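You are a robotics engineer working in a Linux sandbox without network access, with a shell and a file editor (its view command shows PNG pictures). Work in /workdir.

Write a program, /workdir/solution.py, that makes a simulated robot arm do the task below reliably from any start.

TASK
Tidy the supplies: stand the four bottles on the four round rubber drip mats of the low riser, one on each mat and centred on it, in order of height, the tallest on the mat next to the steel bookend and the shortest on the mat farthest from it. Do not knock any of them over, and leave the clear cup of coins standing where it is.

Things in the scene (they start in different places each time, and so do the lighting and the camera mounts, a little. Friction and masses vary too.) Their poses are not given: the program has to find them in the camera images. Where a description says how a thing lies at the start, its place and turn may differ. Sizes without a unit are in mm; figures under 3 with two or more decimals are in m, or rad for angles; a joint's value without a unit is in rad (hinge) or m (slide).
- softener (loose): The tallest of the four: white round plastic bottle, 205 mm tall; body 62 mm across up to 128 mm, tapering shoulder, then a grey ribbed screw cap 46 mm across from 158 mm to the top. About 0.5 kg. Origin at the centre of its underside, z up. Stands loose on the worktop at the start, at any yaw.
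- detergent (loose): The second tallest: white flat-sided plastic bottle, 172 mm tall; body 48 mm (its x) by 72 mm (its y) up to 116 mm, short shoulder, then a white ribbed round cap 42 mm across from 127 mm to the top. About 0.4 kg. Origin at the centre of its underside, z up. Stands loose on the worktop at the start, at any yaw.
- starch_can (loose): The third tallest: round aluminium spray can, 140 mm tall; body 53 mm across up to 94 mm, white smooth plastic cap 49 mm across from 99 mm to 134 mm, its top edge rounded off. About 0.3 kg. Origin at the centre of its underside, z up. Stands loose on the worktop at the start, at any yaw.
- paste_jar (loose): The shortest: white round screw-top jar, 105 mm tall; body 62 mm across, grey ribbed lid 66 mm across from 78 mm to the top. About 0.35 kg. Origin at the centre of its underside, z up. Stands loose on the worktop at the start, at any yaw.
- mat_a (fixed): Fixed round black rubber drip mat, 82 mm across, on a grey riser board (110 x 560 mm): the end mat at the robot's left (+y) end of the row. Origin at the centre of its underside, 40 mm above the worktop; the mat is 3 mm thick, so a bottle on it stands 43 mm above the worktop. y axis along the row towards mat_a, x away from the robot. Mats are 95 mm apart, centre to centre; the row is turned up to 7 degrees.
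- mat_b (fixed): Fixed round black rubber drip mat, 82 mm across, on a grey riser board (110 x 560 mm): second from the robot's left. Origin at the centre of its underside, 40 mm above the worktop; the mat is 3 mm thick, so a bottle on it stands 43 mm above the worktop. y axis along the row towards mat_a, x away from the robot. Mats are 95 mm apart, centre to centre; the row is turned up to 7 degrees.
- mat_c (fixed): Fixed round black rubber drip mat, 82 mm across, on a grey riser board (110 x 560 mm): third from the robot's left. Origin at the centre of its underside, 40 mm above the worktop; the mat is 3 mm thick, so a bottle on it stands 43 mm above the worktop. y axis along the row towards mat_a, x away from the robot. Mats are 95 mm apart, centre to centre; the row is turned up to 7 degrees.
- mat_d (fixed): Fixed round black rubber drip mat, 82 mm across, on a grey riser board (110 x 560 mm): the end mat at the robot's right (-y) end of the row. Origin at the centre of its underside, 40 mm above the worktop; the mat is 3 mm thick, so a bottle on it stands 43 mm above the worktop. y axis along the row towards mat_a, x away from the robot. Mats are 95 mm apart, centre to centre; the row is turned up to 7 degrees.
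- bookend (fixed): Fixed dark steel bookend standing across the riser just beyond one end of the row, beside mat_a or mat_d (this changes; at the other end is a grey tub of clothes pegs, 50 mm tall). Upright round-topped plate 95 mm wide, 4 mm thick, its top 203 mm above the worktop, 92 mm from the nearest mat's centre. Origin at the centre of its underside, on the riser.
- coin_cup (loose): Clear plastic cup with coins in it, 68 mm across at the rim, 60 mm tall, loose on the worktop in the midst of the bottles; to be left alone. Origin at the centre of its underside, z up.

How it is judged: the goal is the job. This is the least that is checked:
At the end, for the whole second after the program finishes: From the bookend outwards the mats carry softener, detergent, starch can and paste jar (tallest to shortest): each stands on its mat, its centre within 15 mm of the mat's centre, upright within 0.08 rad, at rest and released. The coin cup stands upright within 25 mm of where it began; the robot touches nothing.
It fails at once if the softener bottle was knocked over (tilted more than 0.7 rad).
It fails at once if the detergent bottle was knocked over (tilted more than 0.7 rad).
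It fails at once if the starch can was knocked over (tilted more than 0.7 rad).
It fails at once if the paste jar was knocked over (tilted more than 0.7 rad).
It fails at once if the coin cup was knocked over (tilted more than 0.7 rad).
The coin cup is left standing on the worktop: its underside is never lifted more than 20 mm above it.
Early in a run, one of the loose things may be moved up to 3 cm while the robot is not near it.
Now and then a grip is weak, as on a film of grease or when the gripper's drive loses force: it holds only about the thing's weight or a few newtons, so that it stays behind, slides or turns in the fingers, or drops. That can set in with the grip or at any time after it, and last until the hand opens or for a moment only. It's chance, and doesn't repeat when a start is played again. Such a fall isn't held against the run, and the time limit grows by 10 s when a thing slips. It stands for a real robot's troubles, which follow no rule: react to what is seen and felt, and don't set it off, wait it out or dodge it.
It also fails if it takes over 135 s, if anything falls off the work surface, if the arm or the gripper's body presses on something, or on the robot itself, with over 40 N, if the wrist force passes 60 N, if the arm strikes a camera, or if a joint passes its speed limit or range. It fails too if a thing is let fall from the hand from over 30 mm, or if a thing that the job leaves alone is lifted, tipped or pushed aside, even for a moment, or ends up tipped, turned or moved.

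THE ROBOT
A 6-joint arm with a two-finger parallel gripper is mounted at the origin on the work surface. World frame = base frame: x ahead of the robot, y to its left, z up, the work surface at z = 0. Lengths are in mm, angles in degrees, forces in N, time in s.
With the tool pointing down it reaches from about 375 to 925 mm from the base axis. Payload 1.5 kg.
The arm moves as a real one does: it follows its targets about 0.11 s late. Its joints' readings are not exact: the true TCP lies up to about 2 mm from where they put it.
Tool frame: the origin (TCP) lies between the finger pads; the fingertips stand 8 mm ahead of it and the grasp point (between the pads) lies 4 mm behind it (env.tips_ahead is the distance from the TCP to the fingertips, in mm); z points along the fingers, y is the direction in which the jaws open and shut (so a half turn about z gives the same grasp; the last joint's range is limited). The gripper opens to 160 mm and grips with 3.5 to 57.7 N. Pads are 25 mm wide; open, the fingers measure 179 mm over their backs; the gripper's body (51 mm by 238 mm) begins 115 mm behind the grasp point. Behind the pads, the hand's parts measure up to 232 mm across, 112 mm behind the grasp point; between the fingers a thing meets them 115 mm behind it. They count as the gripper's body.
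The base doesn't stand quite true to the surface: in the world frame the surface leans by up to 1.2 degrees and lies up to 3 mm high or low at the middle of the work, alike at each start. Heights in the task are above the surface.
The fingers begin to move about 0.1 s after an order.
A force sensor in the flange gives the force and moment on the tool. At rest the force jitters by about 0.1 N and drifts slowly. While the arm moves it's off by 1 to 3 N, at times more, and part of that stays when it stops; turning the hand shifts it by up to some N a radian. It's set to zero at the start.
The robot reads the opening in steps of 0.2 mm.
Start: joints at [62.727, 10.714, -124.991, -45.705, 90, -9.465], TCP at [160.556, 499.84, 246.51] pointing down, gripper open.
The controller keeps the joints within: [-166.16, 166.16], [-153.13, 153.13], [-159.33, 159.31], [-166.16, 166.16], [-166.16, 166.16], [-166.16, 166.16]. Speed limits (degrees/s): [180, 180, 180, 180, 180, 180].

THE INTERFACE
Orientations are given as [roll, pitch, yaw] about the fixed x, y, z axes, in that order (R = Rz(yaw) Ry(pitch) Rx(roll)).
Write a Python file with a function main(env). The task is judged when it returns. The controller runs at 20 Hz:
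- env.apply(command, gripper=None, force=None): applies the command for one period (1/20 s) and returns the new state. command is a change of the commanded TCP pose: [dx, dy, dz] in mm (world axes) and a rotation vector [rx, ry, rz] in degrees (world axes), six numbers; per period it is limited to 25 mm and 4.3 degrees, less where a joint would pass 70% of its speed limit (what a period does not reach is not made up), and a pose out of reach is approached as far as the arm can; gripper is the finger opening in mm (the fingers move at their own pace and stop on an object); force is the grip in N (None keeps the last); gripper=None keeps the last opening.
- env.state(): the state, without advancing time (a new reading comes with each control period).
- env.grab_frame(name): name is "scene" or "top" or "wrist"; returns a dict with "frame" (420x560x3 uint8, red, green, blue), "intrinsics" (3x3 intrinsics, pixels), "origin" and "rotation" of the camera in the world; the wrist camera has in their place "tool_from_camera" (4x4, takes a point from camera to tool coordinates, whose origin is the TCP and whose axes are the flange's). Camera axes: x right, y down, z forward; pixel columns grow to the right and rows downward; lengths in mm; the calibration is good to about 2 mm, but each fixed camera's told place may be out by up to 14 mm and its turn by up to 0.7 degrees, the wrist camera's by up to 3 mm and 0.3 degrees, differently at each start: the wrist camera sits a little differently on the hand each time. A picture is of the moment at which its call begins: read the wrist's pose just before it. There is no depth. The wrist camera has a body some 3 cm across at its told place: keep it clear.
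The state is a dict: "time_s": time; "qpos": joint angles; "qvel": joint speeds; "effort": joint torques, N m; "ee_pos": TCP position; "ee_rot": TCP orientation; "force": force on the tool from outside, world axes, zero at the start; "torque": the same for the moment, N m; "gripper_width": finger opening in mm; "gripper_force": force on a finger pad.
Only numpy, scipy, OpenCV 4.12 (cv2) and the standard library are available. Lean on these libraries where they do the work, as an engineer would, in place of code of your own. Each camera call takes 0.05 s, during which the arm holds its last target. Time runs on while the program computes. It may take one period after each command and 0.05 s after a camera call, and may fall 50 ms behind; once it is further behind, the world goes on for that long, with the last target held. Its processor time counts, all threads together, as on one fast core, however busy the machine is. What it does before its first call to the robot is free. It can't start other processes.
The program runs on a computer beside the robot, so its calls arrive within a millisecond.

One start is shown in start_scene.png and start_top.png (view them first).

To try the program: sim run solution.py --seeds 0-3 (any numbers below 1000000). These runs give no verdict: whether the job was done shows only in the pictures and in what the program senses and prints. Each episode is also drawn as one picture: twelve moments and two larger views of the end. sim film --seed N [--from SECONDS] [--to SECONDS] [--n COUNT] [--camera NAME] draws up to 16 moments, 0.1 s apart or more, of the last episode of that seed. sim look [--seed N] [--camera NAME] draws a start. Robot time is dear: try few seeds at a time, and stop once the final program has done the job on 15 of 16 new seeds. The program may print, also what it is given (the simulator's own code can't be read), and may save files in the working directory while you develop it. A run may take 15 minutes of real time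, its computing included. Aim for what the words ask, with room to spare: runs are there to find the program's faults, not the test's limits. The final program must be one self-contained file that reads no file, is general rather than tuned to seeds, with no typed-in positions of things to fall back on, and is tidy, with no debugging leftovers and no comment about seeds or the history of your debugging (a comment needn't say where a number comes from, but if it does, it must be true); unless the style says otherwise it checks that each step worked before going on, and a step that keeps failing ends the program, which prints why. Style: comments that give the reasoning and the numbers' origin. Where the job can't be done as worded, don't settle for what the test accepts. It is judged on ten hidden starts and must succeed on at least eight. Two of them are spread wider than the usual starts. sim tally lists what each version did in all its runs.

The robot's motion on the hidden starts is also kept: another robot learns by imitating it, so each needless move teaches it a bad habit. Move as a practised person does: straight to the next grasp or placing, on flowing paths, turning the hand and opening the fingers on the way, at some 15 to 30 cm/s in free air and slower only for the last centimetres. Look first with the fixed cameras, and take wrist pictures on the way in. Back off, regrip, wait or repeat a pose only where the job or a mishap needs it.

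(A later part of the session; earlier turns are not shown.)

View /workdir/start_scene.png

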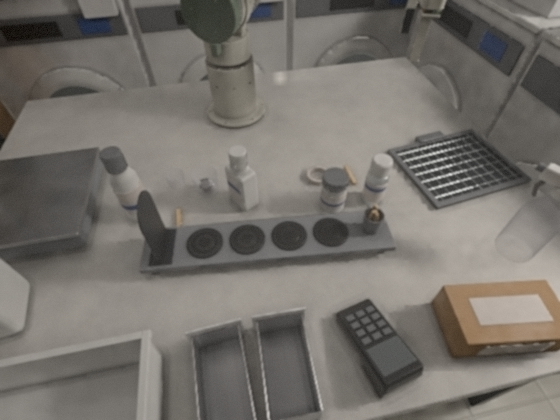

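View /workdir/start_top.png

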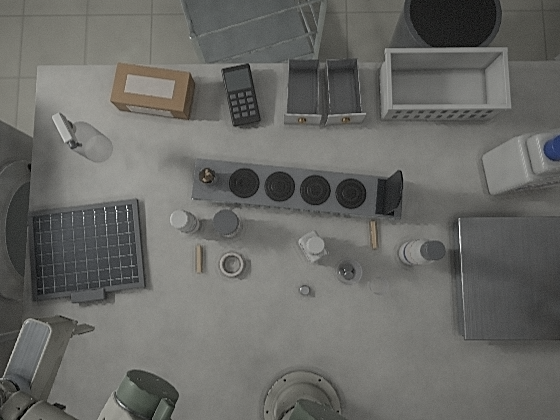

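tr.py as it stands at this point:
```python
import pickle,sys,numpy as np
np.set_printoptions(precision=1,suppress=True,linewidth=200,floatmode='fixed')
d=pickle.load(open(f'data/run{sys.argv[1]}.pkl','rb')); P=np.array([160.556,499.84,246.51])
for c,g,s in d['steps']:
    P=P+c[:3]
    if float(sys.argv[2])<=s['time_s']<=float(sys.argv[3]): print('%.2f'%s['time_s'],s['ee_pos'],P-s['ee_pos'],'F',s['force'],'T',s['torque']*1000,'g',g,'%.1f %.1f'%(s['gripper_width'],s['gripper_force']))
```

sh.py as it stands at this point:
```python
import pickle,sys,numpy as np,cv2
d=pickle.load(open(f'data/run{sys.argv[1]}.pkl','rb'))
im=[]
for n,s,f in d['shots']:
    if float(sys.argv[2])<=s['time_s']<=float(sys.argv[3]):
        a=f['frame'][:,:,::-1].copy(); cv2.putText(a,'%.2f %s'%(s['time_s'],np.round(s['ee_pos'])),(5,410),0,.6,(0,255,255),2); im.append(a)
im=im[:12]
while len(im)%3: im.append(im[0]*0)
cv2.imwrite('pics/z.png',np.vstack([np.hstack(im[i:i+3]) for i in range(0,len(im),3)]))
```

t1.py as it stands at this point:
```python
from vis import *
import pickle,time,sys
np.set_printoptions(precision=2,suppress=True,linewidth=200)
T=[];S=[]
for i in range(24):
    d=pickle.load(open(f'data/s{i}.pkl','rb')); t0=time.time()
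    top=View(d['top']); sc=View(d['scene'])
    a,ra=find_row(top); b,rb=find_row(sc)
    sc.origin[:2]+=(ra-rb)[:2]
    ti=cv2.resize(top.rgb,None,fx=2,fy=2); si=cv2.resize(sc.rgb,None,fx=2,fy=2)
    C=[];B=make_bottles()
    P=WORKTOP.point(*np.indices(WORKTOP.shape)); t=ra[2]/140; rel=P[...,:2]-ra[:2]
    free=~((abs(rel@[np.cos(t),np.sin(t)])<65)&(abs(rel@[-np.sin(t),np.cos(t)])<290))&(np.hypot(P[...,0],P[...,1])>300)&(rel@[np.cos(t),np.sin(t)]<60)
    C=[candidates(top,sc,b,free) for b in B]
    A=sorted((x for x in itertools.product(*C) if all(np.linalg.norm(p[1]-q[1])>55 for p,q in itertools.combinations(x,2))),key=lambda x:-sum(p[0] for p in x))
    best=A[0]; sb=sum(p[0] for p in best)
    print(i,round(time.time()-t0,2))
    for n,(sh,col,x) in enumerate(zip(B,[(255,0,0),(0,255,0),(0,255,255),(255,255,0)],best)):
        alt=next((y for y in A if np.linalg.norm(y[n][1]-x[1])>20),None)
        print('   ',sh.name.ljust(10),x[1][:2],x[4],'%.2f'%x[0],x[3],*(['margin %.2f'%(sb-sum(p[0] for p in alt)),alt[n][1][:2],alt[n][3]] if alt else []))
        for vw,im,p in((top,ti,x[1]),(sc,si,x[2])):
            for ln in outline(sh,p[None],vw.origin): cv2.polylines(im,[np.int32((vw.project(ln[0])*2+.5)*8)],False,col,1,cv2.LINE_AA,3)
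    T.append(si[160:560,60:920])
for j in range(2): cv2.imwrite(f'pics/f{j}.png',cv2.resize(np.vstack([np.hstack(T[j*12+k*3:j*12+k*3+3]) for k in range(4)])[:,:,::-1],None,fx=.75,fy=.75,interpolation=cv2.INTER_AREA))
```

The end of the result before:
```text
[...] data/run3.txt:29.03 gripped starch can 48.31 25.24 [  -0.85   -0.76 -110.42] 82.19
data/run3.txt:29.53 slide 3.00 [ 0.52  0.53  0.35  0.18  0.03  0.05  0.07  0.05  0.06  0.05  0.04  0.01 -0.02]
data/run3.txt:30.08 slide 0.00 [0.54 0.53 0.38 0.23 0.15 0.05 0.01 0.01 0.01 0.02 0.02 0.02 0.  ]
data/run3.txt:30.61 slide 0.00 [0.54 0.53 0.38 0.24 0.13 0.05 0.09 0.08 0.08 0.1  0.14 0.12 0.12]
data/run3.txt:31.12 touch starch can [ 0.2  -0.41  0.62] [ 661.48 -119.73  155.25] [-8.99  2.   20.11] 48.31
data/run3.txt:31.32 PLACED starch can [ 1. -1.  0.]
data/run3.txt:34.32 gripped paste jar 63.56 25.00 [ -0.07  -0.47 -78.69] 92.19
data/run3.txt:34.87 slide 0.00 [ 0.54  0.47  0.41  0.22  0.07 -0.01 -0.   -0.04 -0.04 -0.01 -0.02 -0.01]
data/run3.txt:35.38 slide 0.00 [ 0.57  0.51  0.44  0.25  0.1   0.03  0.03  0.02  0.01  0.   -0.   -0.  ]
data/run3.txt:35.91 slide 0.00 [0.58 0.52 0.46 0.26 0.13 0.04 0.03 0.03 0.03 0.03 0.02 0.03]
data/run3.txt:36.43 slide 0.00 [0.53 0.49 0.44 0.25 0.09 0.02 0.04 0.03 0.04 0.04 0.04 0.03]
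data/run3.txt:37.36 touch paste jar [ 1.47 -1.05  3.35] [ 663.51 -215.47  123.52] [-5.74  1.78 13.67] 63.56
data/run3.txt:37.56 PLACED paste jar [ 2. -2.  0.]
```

```bash
cd /workdir; echo s1 slip; python3 tr.py 1 17.3 18.5; echo s1 jar; python3 tr.py 1 31.4 32.5; echo s3 det;  python3 tr.py 3 14.8 15.9; echo s3 can; python3 tr.py 3 24.7 25.8; python3 sh.py 3 3.3 7.2; cp pics/z.png pics/z1.png; python3 sh.py 1 30.5 36.5; sim film --seed 1 --from 28 --to 33.5 --n 12
```

View /workdir/pics/z1.png

View /workdir/pics/z.png

```text
s1 slip
17.32 [488.7 147.2 111.1] [-0.7 -0.2 -1.1] F [0.1 0.3 0.1] T [-13.7  16.1   1.3] g 0 66.9 0.0
17.37 [488.6 147.1 111.0] [-0.7 -0.2 -1.0] F [ 0.3  0.2 -0.2] T [-28.9  16.3 -10.6] g 0 57.0 0.0
17.42 [488.6 147.0 111.0] [-0.7 -0.1 -1.0] F [ 0.5  0.2 -0.7] T [-42.2 -42.8   6.7] g 0 48.5 25.1
17.52 [488.7 147.1 110.9] [-0.7 -0.1 -0.8] F [-0.7 -0.1  3.6] T [-50.8 413.5  18.2] g 0 48.3 24.9
17.57 [488.7 147.1 110.9] [-0.7 -0.1 -0.3] F [-1.0 -0.1  4.3] T [-44.4 450.6   9.5] g 0 48.3 24.9
17.62 [488.8 146.8 110.9] [-0.8  0.1  1.0] F [ 0.2 -0.4  0.8] T [-199.9 -214.1  -10.2] g 0 48.3 21.2
17.67 [488.5 146.8 110.9] [-0.6  0.2  3.6] F [ 1.1 -0.0  0.1] T [-120.1 -395.4   18.7] g 0 48.3 15.1
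17.72 [487.2 146.7 111.1] [0.8 0.3 7.5] F [ 1.2  1.1 -1.8] T [ -47.6 -214.7   -6.5] g 0 48.3 14.5
17.77 [485.4 146.6 112.3] [ 2.6  0.4 12.2] F [-0.6  0.5 -2.9] T [-15.6 -54.0  20.2] g 0 48.3 14.4
17.82 [484.6 146.4 115.9] [ 3.4  0.5 16.2] F [ 0.0  0.3 -4.1] T [-48.1  -6.2  -8.3] g 0 48.3 14.4
17.87 [484.8 146.6 122.0] [ 3.2  0.4 19.2] F [ 1.2  0.3 -2.3] T [ 3.3  3.5 -8.2] g 0 48.3 14.4
17.92 [485.0 146.6 129.6] [ 3.5  0.6 21.2] F [ 0.6  0.6 -3.0] T [-19.4  39.2  -4.3] g 0 48.3 14.4
17.97 [485.2 146.6 138.5] [ 5.4  1.5 25.7] F [ 0.5  0.6 -2.4] T [-19.5  81.4   8.5] g 0 47.3 14.2
18.13 [494.4 148.2 169.2] [1.2 2.1 7.6] F [2.1 0.3 5.0] T [ -13.6 -220.5   -2.2] g 0 3.4 0.0
18.18 [490.4 147.4 167.2] [ 8.7  4.3 18.4] F [-0.1 -0.6 -3.2] T [-119.5   85.2  -16.1] g 0 1.2 0.0
18.23 [488.7 148.3 170.2] [12.6  4.4 20.6] F [-3.1 -0.3 -5.3] T [-90.2 312.9  -5.8] g 0 0.4 0.0
18.28 [495.0 150.4 180.8] [ 7.1  2.7 12.1] F [0.6 1.5 1.0] T [ 28.5 -26.3  -2.0] g 0 0.4 0.0
18.33 [501.4 151.7 190.3] [0.7 1.3 2.6] F [2.9 0.7 2.9] T [ -20.8 -148.3    3.7] g 0 0.4 0.0
18.38 [503.7 152.5 194.5] [-1.6  0.5 -1.5] F [1.2 0.8 2.8] T [  33.2 -120.3   -0.6] g 160 0.4 0.0
18.43 [502.7 152.5 194.0] [-0.6  0.5 -1.1] F [0.4 0.1 1.0] T [-29.3 -49.2  11.5] g 160 0.4 0.0
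18.48 [500.6 152.3 192.0] [1.4 0.8 0.9] F [-0.6  0.1 -0.9] T [-23.8  67.8   5.4] g 160 4.9 0.0
s1 jar
31.57 [535.0 189.4 210.3] [ 9.9 13.7  0.3] F [ 0.8 -0.5 -2.3] T [ -96.2 -198.5   19.0] g 0 63.6 25.0
31.62 [534.6 190.6 208.6] [18.1 20.3  1.8] F [-5.2 -5.7 -4.5] T [-832.9  681.3   -6.2] g 0 63.6 25.0
31.67 [540.1 198.8 207.5] [20.5 19.7  2.2] F [-1.3 -0.6 -7.2] T [ 28.2 283.8  -3.3] g 0 63.6 25.0
31.72 [549.5 207.5 208.6] [18.8 18.2 -0.3] F [-1.8  0.1 -3.1] T [57.9 99.8  4.1] g 0 63.6 25.0
31.77 [559.8 215.3 209.5] [15.7 16.9 -4.0] F [ 1.5 -0.8 -2.1] T [  -7.3 -174.6    5.7] g 0 63.6 25.0
31.82 [568.3 222.9 208.4] [13.7 15.2 -6.9] F [ 0.1  0.2 -1.3] T [  30.7 -116.1    2.9] g 0 63.6 25.0
31.87 [575.4 229.7 205.5] [12.2 13.3 -9.3] F [ 0.7  0.5 -1.9] T [ 88.5 -34.9  -9.3] g 0 63.6 25.0
31.92 [581.7 235.4 201.3] [ 12.1  13.3 -15.6] F [ 1.2  0.4 -2.7] T [  35.0 -106.9   10.3] g 0 63.6 25.0
32.09 [589.6 245.1 179.4] [ 8.3  7.2 -7.1] F [-2.2 -1.2 -8.1] T [-247.8  300.6   13.1] g 0 63.6 25.0
32.14 [592.9 246.9 179.8] [  6.5   6.8 -16.9] F [-3.0 -2.3 -2.5] T [-334.4  441.8    7.4] g 0 63.6 25.0
32.19 [599.9 251.2 177.4] [  0.3   3.3 -23.7] F [2.4 2.2 2.7] T [ 329.0 -502.3   12.7] g 0 63.6 25.0
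32.24 [601.9 252.6 167.9] [-1.6  1.9  9.5] F [ 2.7  0.6 -0.2] T [ 156.9 -601.0  -15.7] g 94 63.6 25.0
32.29 [595.3 250.8 156.5] [ 5.0  3.7 20.9] F [  3.3   1.8 -13.9] T [ 272.5 -363.4   -8.9] g 94 63.6 25.0
32.34 [590.6 249.4 159.2] [ 9.7  5.1 18.2] F [ -7.1  -2.8 -10.0] T [-304.2  634.9    7.2] g 94 67.9 0.0
32.39 [599.9 253.6 174.9] [0.4 0.8 2.5] F [2.4 2.2 2.7] T [ 146.6 -188.9   -2.2] g 94 76.0 0.0
32.49 [605.7 255.0 185.0] [-5.5 -0.5 -7.5] F [0.7 0.6 2.0] T [-39.0 -96.3   0.1] g 160 91.1 0.0
s3 det
14.80 [ 494.8 -270.7  144.0] [-0.3  0.5 -1.0] F [-0.8 -0.4 -0.7] T [-28.2  29.4  -3.7] g 0 50.1 0.0
14.85 [ 494.7 -270.6  143.7] [-0.2  0.3 -0.7] F [-3.0  2.0  3.1] T [414.1 662.4   0.6] g 0 40.0 2.7
14.90 [ 494.9 -270.7  143.8] [-0.4  0.4 -0.8] F [-1.0 -0.5 -0.1] T [-31.4  -9.6   3.5] g 0 39.6 24.9
15.00 [ 495.0 -270.7  143.8] [-0.4  0.4 -0.6] F [-1.8  0.2  2.2] T [105.1 241.1   1.3] g 0 39.6 24.9
15.05 [ 495.0 -270.7  143.8] [-0.4  0.4 -0.1] F [-1.9 -0.3  2.2] T [100.9 262.7 -16.0] g 0 39.6 24.9
15.10 [ 495.0 -270.7  143.8] [-0.4  0.4  1.2] F [-1.9 -0.2  2.4] T [ 68.1 244.8 -15.4] g 0 39.6 24.9
15.15 [ 494.8 -270.6  143.8] [-0.3  0.3  3.7] F [ 0.8 -1.3 -0.8] T [-391.1 -474.5  -27.1] g 0 39.6 25.0
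15.20 [ 493.9 -269.7  143.8] [ 0.6 -0.5  7.7] F [ 1.0 -1.4 -2.6] T [-260.8 -390.0   -3.0] g 0 39.6 25.0
15.25 [ 491.8 -268.2  144.2] [ 2.7 -2.1 13.3] F [-0.9 -0.2 -7.2] T [-48.0  90.0   0.9] g 0 39.6 24.9
15.30 [ 490.4 -267.0  146.7] [ 4.2 -3.3 18.5] F [-1.3 -0.2 -9.1] T [125.8 156.4  -3.7] g 0 39.6 24.9
15.35 [ 490.5 -267.2  152.8] [ 4.1 -3.0 21.4] F [-0.5  0.4 -8.4] T [-36.4  58.3   0.8] g 0 39.6 24.9
15.40 [ 491.4 -267.9  161.3] [ 3.5 -2.0 22.5] F [ 0.6  0.5 -7.8] T [-90.0 -94.6  -1.0] g 0 39.6 24.9
15.45 [ 492.4 -268.7  171.3] [ 4.2  0.6 25.9] F [-1.8 -0.9 -3.0] T [-84.6 237.9   1.6] g 0 39.6 25.0
15.55 [ 496.0 -268.1  193.5] [ 4.5  3.9 15.4] F [0.4 0.8 0.6] T [57.5 37.2  2.0] g 0 28.3 0.0
15.60 [ 498.7 -268.2  202.2] [ 4.4  6.8 14.9] F [ 1.1 -1.7  0.7] T [-222.0 -125.5   -0.0] g 0 10.7 0.0
15.65 [ 498.9 -264.4  207.8] [ 5.8  4.6 14.2] F [-0.5 -0.1 -2.4] T [-51.2 178.7  -9.3] g 0 3.8 0.0
15.70 [ 502.1 -261.0  215.9] [3.2 1.8 8.1] F [ 2.1  0.5 -1.1] T [114.1 -30.7 -22.2] g 0 1.4 0.0
15.75 [ 505.4 -260.5  223.4] [-0.1  1.4  0.6] F [ 0.6 -0.4  1.6] T [-26.5 -40.9  -1.6] g 0 0.4 0.0
15.80 [ 507.0 -260.0  226.8] [-1.6  0.9 -2.8] F [ 0.8 -0.5  1.8] T [-14.5 -82.0  -6.9] g 160 0.4 0.0
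15.85 [ 506.4 -259.3  226.2] [-1.1  0.1 -2.2] F [-0.1 -0.4 -0.2] T [-37.5 -23.9  -5.8] g 160 0.4 0.0
15.90 [ 504.8 -258.6  224.1] [ 0.5 -0.6 -0.2] F [-1.5 -0.5 -1.7] T [-41.8  71.7 -13.6] g 160 4.9 0.0
s3 can
24.73 [537.1 -67.4 111.4] [-0.9  0.3 -1.4] F [-0.5 -0.2 -0.4] T [-19.7  15.2   4.2] g 0 66.9 0.0
24.77 [536.9 -67.3 111.1] [-0.7  0.3 -1.1] F [-0.0 -0.6 -0.2] T [-28.9  21.5  -8.5] g 0 57.0 0.0
24.82 [536.8 -67.3 110.9] [-0.6  0.2 -0.9] F [-0.6  0.2  0.9] T [ 3.5 81.7 -4.5] g 0 48.3 25.1
24.93 [536.9 -67.3 110.9] [-0.7  0.2 -0.8] F [-1.2  0.2  2.1] T [  1.0 234.9  16.7] g 0 48.3 24.9
24.98 [536.9 -67.3 110.9] [-0.8  0.2 -0.3] F [-0.8  0.1  2.4] T [ 23.2 213.7  -0.9] g 0 48.3 24.9
25.02 [537.0 -67.2 110.9] [-0.9  0.1  1.0] F [0.3 0.9 1.2] T [ 41.5 -45.7  13.9] g 0 48.3 16.0
25.07 [536.6 -67.1 110.7] [-0.4  0.0  3.7] F [ 1.0  0.1 -0.7] T [ -30.8 -301.9   -0.1] g 0 48.3 11.0
25.12 [535.5 -66.9 111.0] [ 0.7 -0.2  7.6] F [ 0.4  0.2 -2.5] T [ -65.3 -162.3   20.7] g 0 48.3 10.5
25.18 [534.0 -66.4 112.4] [ 2.2 -0.7 12.1] F [ 0.2  0.2 -2.9] T [-16.3 -86.6 -10.6] g 0 48.3 10.4
25.23 [533.2 -66.2 116.0] [ 3.0 -0.9 16.1] F [ 0.2  0.3 -4.0] T [-38.6 -57.3  15.2] g 0 48.3 10.4
25.27 [533.4 -66.3 122.1] [ 2.9 -0.8 19.1] F [ 0.8 -0.2 -2.9] T [-32.6 -15.2  -8.2] g 0 48.3 10.4
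25.32 [533.5 -66.3 129.8] [ 3.5 -1.4 25.7] F [-0.1 -0.0 -1.3] T [-39.4  29.1   0.0] g 0 48.3 10.4
25.48 [541.2 -68.2 160.5] [-1.6 -1.5  9.5] F [ 2.8 -0.7  5.5] T [ -42.6 -283.9   10.7] g 0 13.1 0.0
25.53 [536.6 -67.9 159.3] [ 4.8 -3.2 20.8] F [ 0.3 -1.1 -4.3] T [-80.5  35.4 -10.5] g 0 4.6 0.0
25.58 [533.1 -67.1 163.2] [ 9.4 -4.8 23.0] F [-4.1  1.4 -6.3] T [ 65.1 321.2  12.4] g 0 1.6 0.0
25.63 [537.8 -68.8 175.1] [ 5.2 -3.5 13.5] F [ 0.6 -0.2  0.3] T [  9.3 -10.7  -4.8] g 0 0.6 0.0
25.68 [543.1 -71.0 185.9] [-0.1 -1.2  2.7] F [ 0.9 -2.0  3.7] T [-104.0 -100.1    1.2] g 0 0.4 0.0
25.73 [545.1 -71.7 190.8] [-2.1 -0.6 -2.2] F [0.2 0.2 2.5] T [-37.5 -79.4  14.6] g 160 0.4 0.0
25.78 [544.0 -71.6 190.5] [-1.1 -0.7 -2.0] F [0.3 0.1 1.2] T [-36.7 -36.2  15.7] g 160 0.4 0.0
picture: /workdir/pics/part_2_1.png
```

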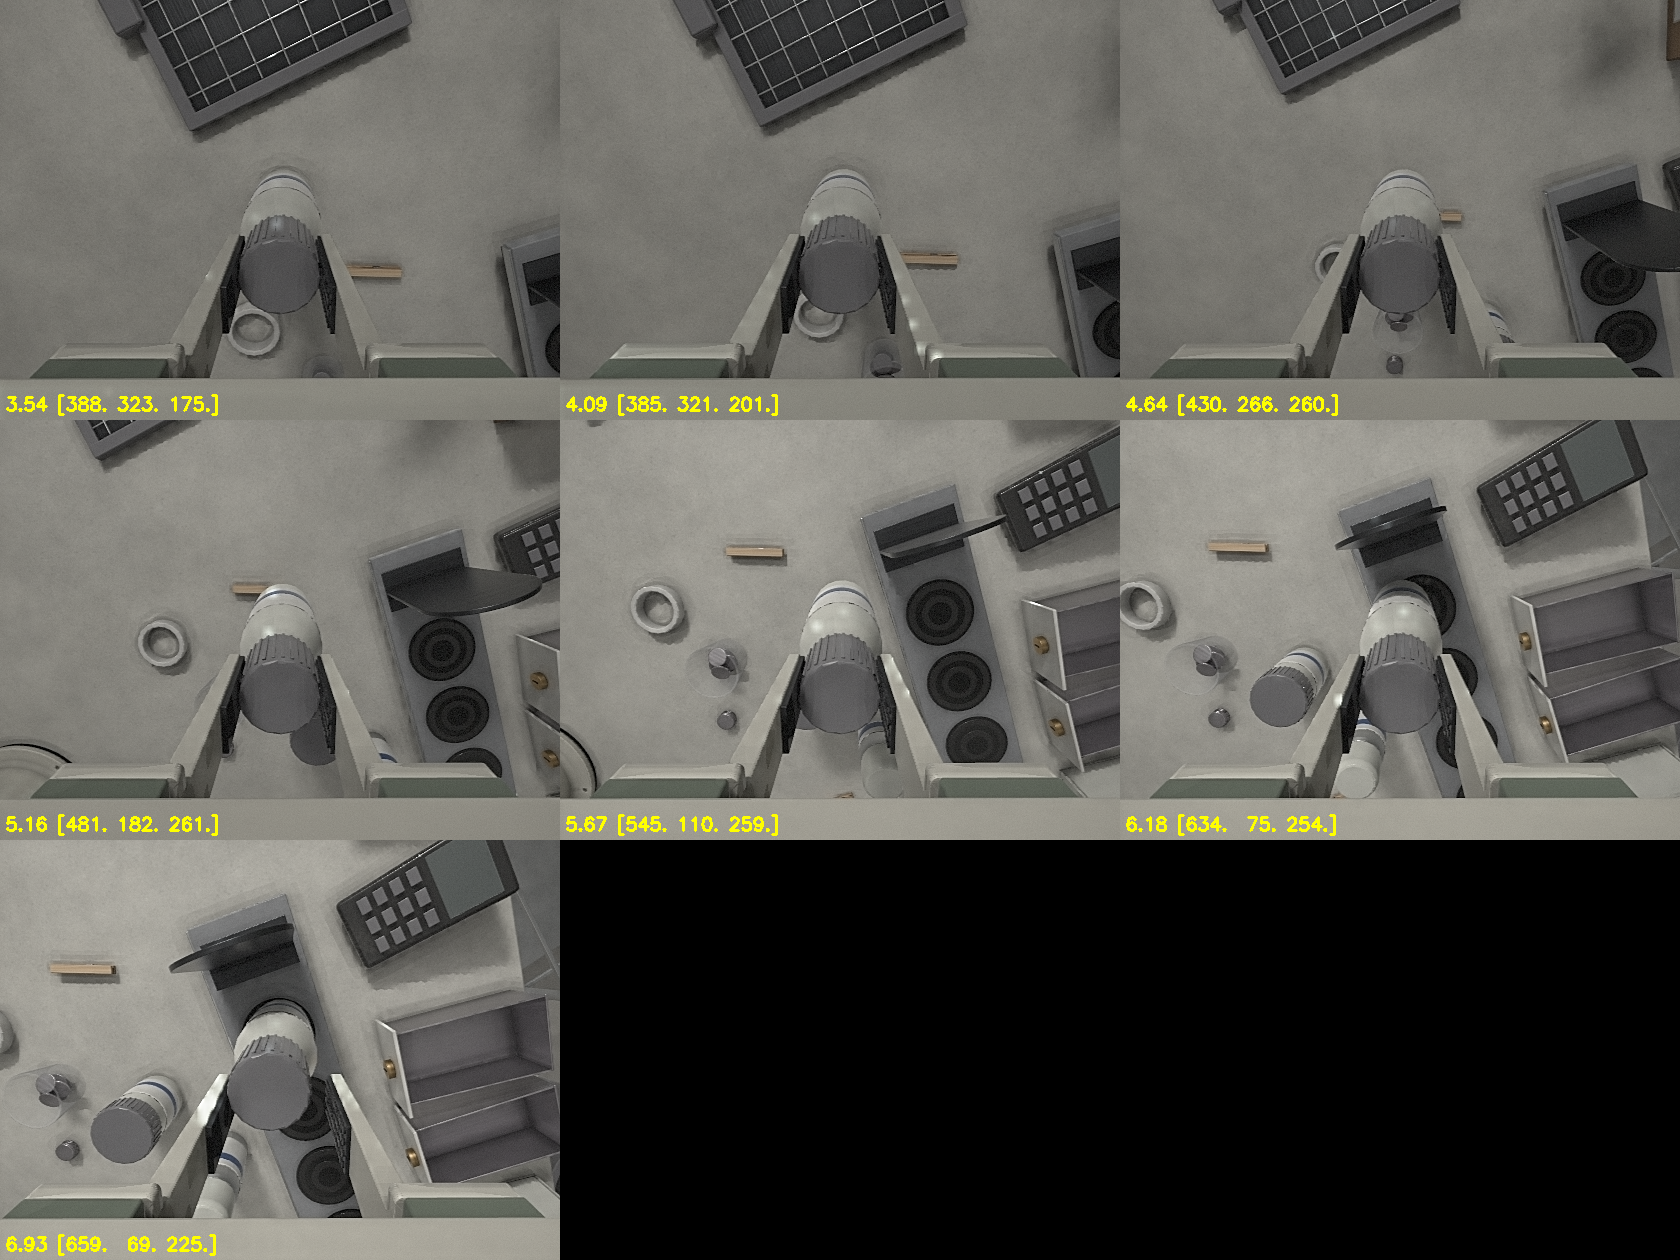

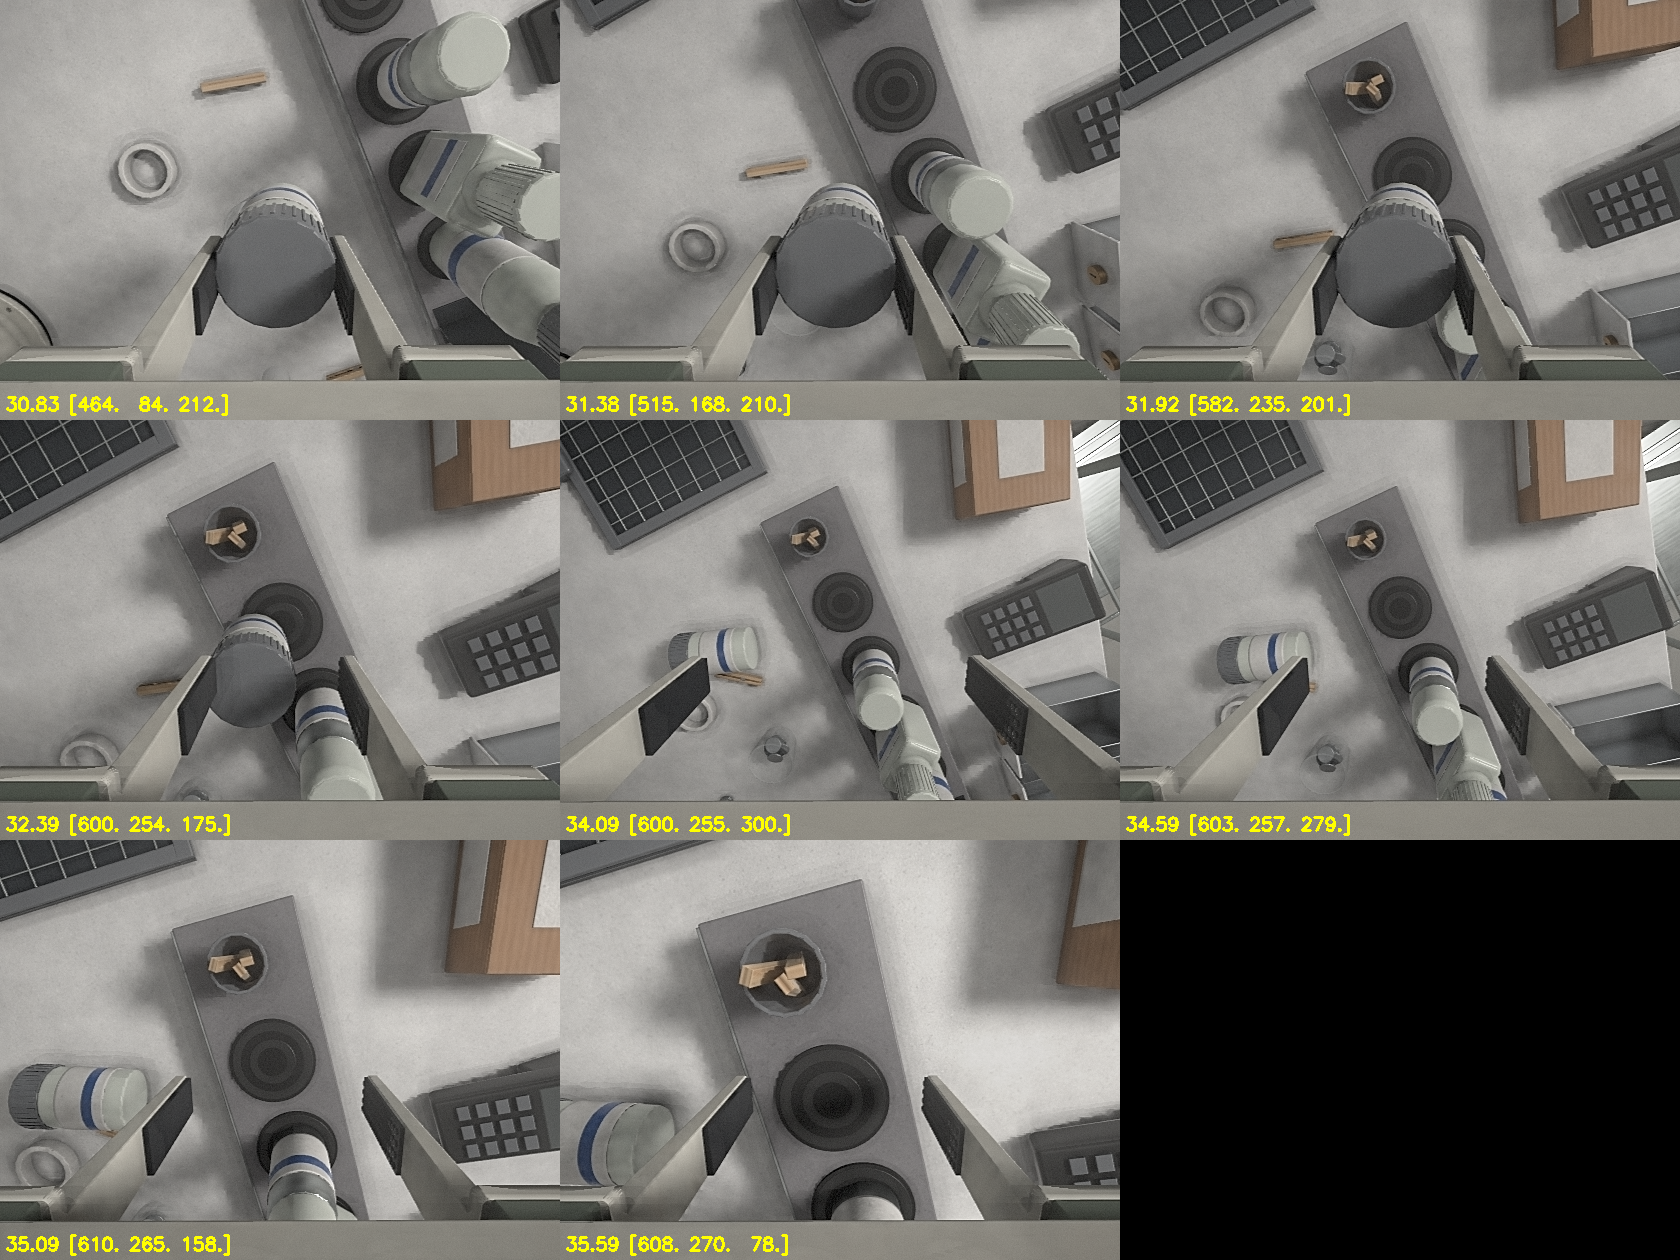

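```bash
cd /workdir; cat p1_vision.py p2_motion.py p3_job.py > lib.py; echo "def dbg(*a): pass" >> lib.py; cat > t4.py <<'E'
from lib import *
import pickle,time
np.set_printoptions(precision=2,suppress=True,linewidth=200)
T=[]
for i in range(24):
    d=pickle.load(open(f'data/s{i}.pkl','rb'))
    class E:
        grab_frame=staticmethod(lambda n:d[n])
    w=World(E); top=View(d['top']); top.origin+=w.camera_shift['top']
    g=WORKTOP
    gx,gy=edges(top.plan(top.light,g,CUP_HEIGHT),.008); ring,a,dist=ring_kernel(33.5/g.step)
    rim=cv2.filter2D(gx*gx-gy*gy,-1,ring*np.cos(2*a))+cv2.filter2D(2*gx*gy,-1,ring*np.sin(2*a))
    coins=cv2.GaussianBlur(np.minimum(np.abs(top.plan(top.tone,g,8)),.4),(0,0),5)
    P=g.points(); ok=bottle_area(w.row)&(w.row.local(P)[...,0]<-70)
    for b in w.bottles: ok&=np.linalg.norm(P-b.base,axis=-1)>55
    ii,jj=peaks(rim+2*coins,ok,3)
    print(i,w.side,*[(g.point(p,q)[:2],'%.2f %.2f'%(rim[p,q],coins[p,q])) for p,q in zip(ii,jj)])
    T.append(top.plan(top.rgb,Grid.around(g.point(ii[0],jj[0]),60,.6),30))
cv2.imwrite('pics/z.png',np.vstack([np.hstack(T[k*8:k*8+8]) for k in range(3)])[:,:,::-1])
E
python3 t4.py
```

View /workdir/pics/z.png

```text
0 -1 (array([294., 170.]), '0.68 0.26') (array([518., 456.]), '0.38 0.38') (array([374., 446.]), '0.36 0.38')
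1 -1 (array([428.,  68.]), '0.77 0.33') (array([328., 156.]), '0.69 0.26') (array([488., 462.]), '0.41 0.39')
2 1 (array([418.,  84.]), '0.72 0.26') (array([340., 154.]), '0.70 0.26') (array([422.,  70.]), '0.49 0.34')
3 1 (array([368.,  82.]), '0.77 0.32') (array([512., 480.]), '0.36 0.40') (array([386., 260.]), '0.42 0.34')
4 -1 (array([510., 450.]), '0.37 0.40') (array([340., 424.]), '0.34 0.39') (array([466., -42.]), '0.56 0.28')
5 1 (array([412.,  -6.]), '0.73 0.34') (array([388., 184.]), '0.48 0.36') (array([382., 172.]), '0.58 0.31')
6 1 (array([420., -24.]), '0.75 0.36') (array([342., 458.]), '0.40 0.40') (array([318., 208.]), '0.67 0.25')
7 1 (array([448.,  28.]), '0.63 0.30') (array([508., 456.]), '0.40 0.40') (array([366., 442.]), '0.38 0.40')
8 -1 (array([502., -12.]), '0.61 0.36') (array([522., 478.]), '0.37 0.40') (array([504., 476.]), '0.37 0.40')
9 -1 (array([480.,  38.]), '0.75 0.34') (array([292., 178.]), '0.75 0.34') (array([378., 448.]), '0.37 0.38')
10 -1 (array([406., -34.]), '0.76 0.34') (array([510., 516.]), '0.38 0.38') (array([514., 490.]), '0.37 0.39')
11 -1 (array([504., 454.]), '0.40 0.40') (array([508., 442.]), '0.39 0.40') (array([484., 504.]), '0.37 0.40')
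12 1 (array([410., -30.]), '0.68 0.35') (array([418., -38.]), '0.58 0.38') (array([326., 204.]), '0.69 0.29')
13 -1 (array([516.,   4.]), '0.73 0.30') (array([346., 434.]), '0.36 0.38') (array([374., 146.]), '0.43 0.33')
14 1 (array([410.,  20.]), '0.65 0.40') (array([342., 212.]), '0.74 0.35') (array([414.,  28.]), '0.63 0.40')
15 -1 (array([450.,  -2.]), '0.75 0.32') (array([512., 458.]), '0.39 0.39') (array([502., 462.]), '0.38 0.39')
16 -1 (array([406.,   8.]), '0.63 0.30') (array([306., 224.]), '0.74 0.24') (array([490., 452.]), '0.37 0.39')
17 1 (array([ 338., -104.]), '0.73 0.26') (array([306., 186.]), '0.73 0.24') (array([508., 490.]), '0.38 0.40')
18 1 (array([370., 226.]), '0.62 0.39') (array([368., 218.]), '0.61 0.38') (array([356., 206.]), '0.61 0.37')
19 -1 (array([420.,   8.]), '0.79 0.27') (array([420.,   0.]), '0.72 0.30') (array([366., 216.]), '0.62 0.27')
20 -1 (array([484.,  20.]), '0.71 0.35') (array([396., 256.]), '0.37 0.40') (array([396., 230.]), '0.37 0.39')
21 1 (array([462.,  14.]), '0.76 0.37') (array([350., 180.]), '0.69 0.28') (array([ 464., -448.]), '0.34 0.38')
22 1 (array([394.,  42.]), '0.75 0.34') (array([340., 436.]), '0.39 0.40') (array([480., 482.]), '0.38 0.40')
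23 1 (array([402., -64.]), '0.72 0.29') (array([500., 262.]), '0.41 0.38') (array([512., 480.]), '0.38 0.39')
```

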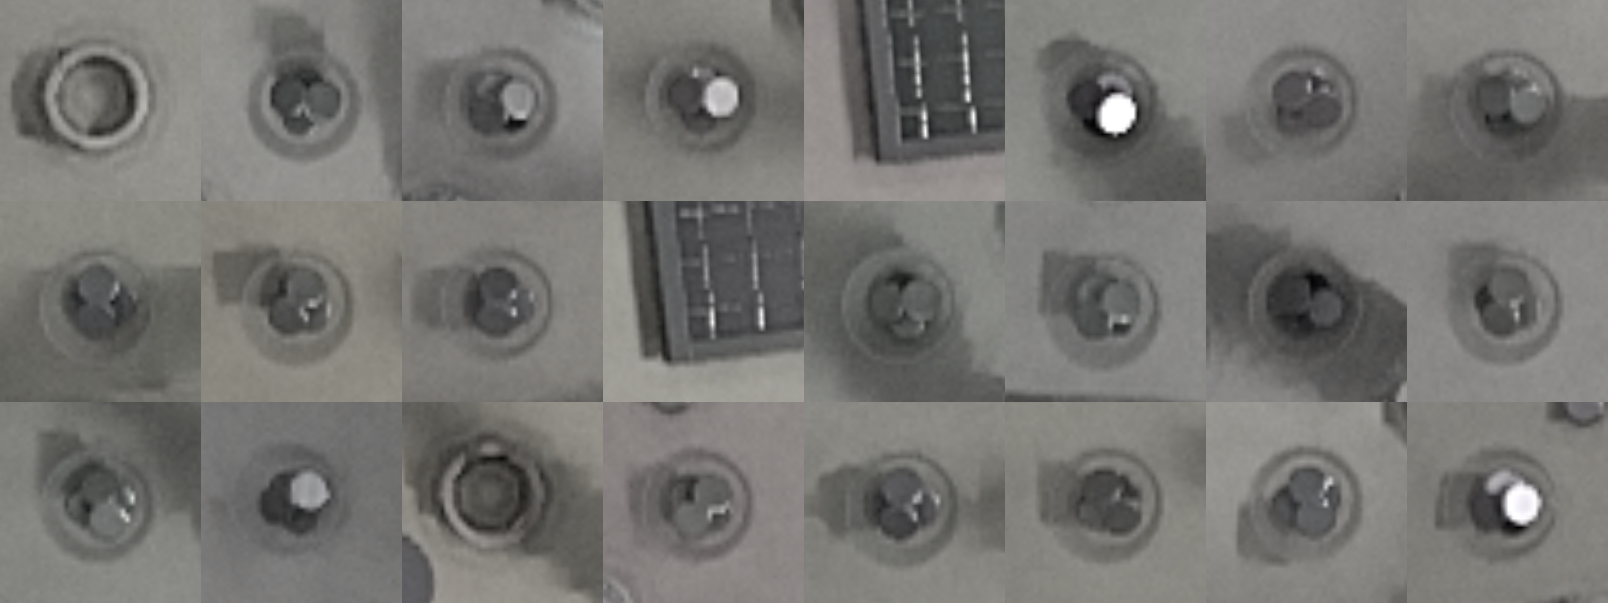

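```bash
cd /workdir; python3 - <<'E'
s=open('t4.py').read()
a=s.index("    coins=");b=s.index("    P=g")
s=s[:a]+'''    p=top.plan(top.light,g,8); fx,fy=edges(p,.04); busy=fx*fx+fy*fy
    r=dist*g.step; inner=(r<17)/(r<17).sum(); wall=((r>24)&(r<30)); wall=wall/wall.sum()
    coins=cv2.filter2D(busy,-1,inner-wall)
'''+s[b:]
s=s.replace("rim+2*coins","rim+1.5*coins")
open('t4.py','w').write(s)
E
python3 t4.py
```

```text
0 -1 (array([468.,   4.]), '0.42 0.31') (array([298., 518.]), '0.10 0.49') (array([332.,   0.]), '0.24 0.38')
1 -1 (array([428.,  68.]), '0.77 0.15') (array([324., 144.]), '0.51 0.18') (array([310., 152.]), '0.64 0.07')
2 1 (array([296., 518.]), '0.18 0.58') (array([420.,  84.]), '0.69 0.16') (array([422.,  70.]), '0.49 0.24')
3 1 (array([368.,  82.]), '0.77 0.23') (array([330., -10.]), '0.09 0.45') (array([328., 172.]), '0.32 0.30')
4 -1 (array([464., -32.]), '0.52 0.31') (array([366., 210.]), '0.48 0.18') (array([338., 192.]), '0.23 0.34')
5 1 (array([420.,  -2.]), '0.55 0.27') (array([306., -28.]), '0.13 0.51') (array([284., 516.]), '0.18 0.36')
6 1 (array([420., -26.]), '0.69 0.07') (array([324.,   0.]), '0.10 0.44') (array([318., 222.]), '0.44 0.20')
7 1 (array([350.,  22.]), '0.13 0.48') (array([344., 196.]), '0.42 0.26') (array([358., 198.]), '0.33 0.32')
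8 -1 (array([334., 172.]), '0.46 0.22') (array([318.,  -6.]), '0.22 0.36') (array([320., 170.]), '0.34 0.26')
9 -1 (array([316.,  44.]), '0.16 0.49') (array([298., 170.]), '0.57 0.21') (array([292., 518.]), '0.27 0.40')
10 -1 (array([298., 518.]), '0.24 0.47') (array([ 530., -236.]), '0.36 0.32') (array([406., -36.]), '0.71 0.08')
11 -1 (array([336.,  22.]), '0.14 0.52') (array([392., -50.]), '0.50 0.23') (array([398., -42.]), '0.34 0.33')
12 1 (array([336., 202.]), '0.55 0.32') (array([ 322., -188.]), '0.23 0.40') (array([362.,  36.]), '0.15 0.45')
13 -1 (array([518.,   8.]), '0.75 0.07') (array([502.,  -2.]), '0.41 0.29') (array([334.,  18.]), '0.11 0.43')
14 1 (array([316.,   8.]), '0.13 0.54') (array([420.,  28.]), '0.56 0.23') (array([348., 204.]), '0.48 0.21')
15 -1 (array([450.,  -6.]), '0.64 0.25') (array([356.,   8.]), '0.12 0.44') (array([370., 192.]), '0.18 0.39')
16 -1 (array([316., 230.]), '0.44 0.34') (array([282., 518.]), '0.19 0.46') (array([402.,   4.]), '0.53 0.22')
17 1 (array([ 338., -104.]), '0.73 0.29') (array([292., 518.]), '0.15 0.42') (array([332.,  -4.]), '0.28 0.33')
18 1 (array([414., -68.]), '0.46 0.43') (array([372., 196.]), '0.37 0.25') (array([356., 206.]), '0.61 0.09')
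19 -1 (array([422.,   0.]), '0.71 0.17') (array([292., 518.]), '0.22 0.47') (array([356., -16.]), '0.22 0.40')
20 -1 (array([306., 194.]), '0.47 0.31') (array([344.,  16.]), '0.13 0.51') (array([292., 506.]), '0.16 0.47')
21 1 (array([318., -24.]), '0.13 0.48') (array([462.,  14.]), '0.76 0.03') (array([506., 360.]), '-0.01 0.51')
22 1 (array([318.,  42.]), '0.12 0.58') (array([314., 146.]), '0.33 0.36') (array([398.,  38.]), '0.68 0.05')
23 1 (array([402., -62.]), '0.72 0.34') (array([302., 518.]), '0.22 0.64') (array([344., -24.]), '0.14 0.51')
```

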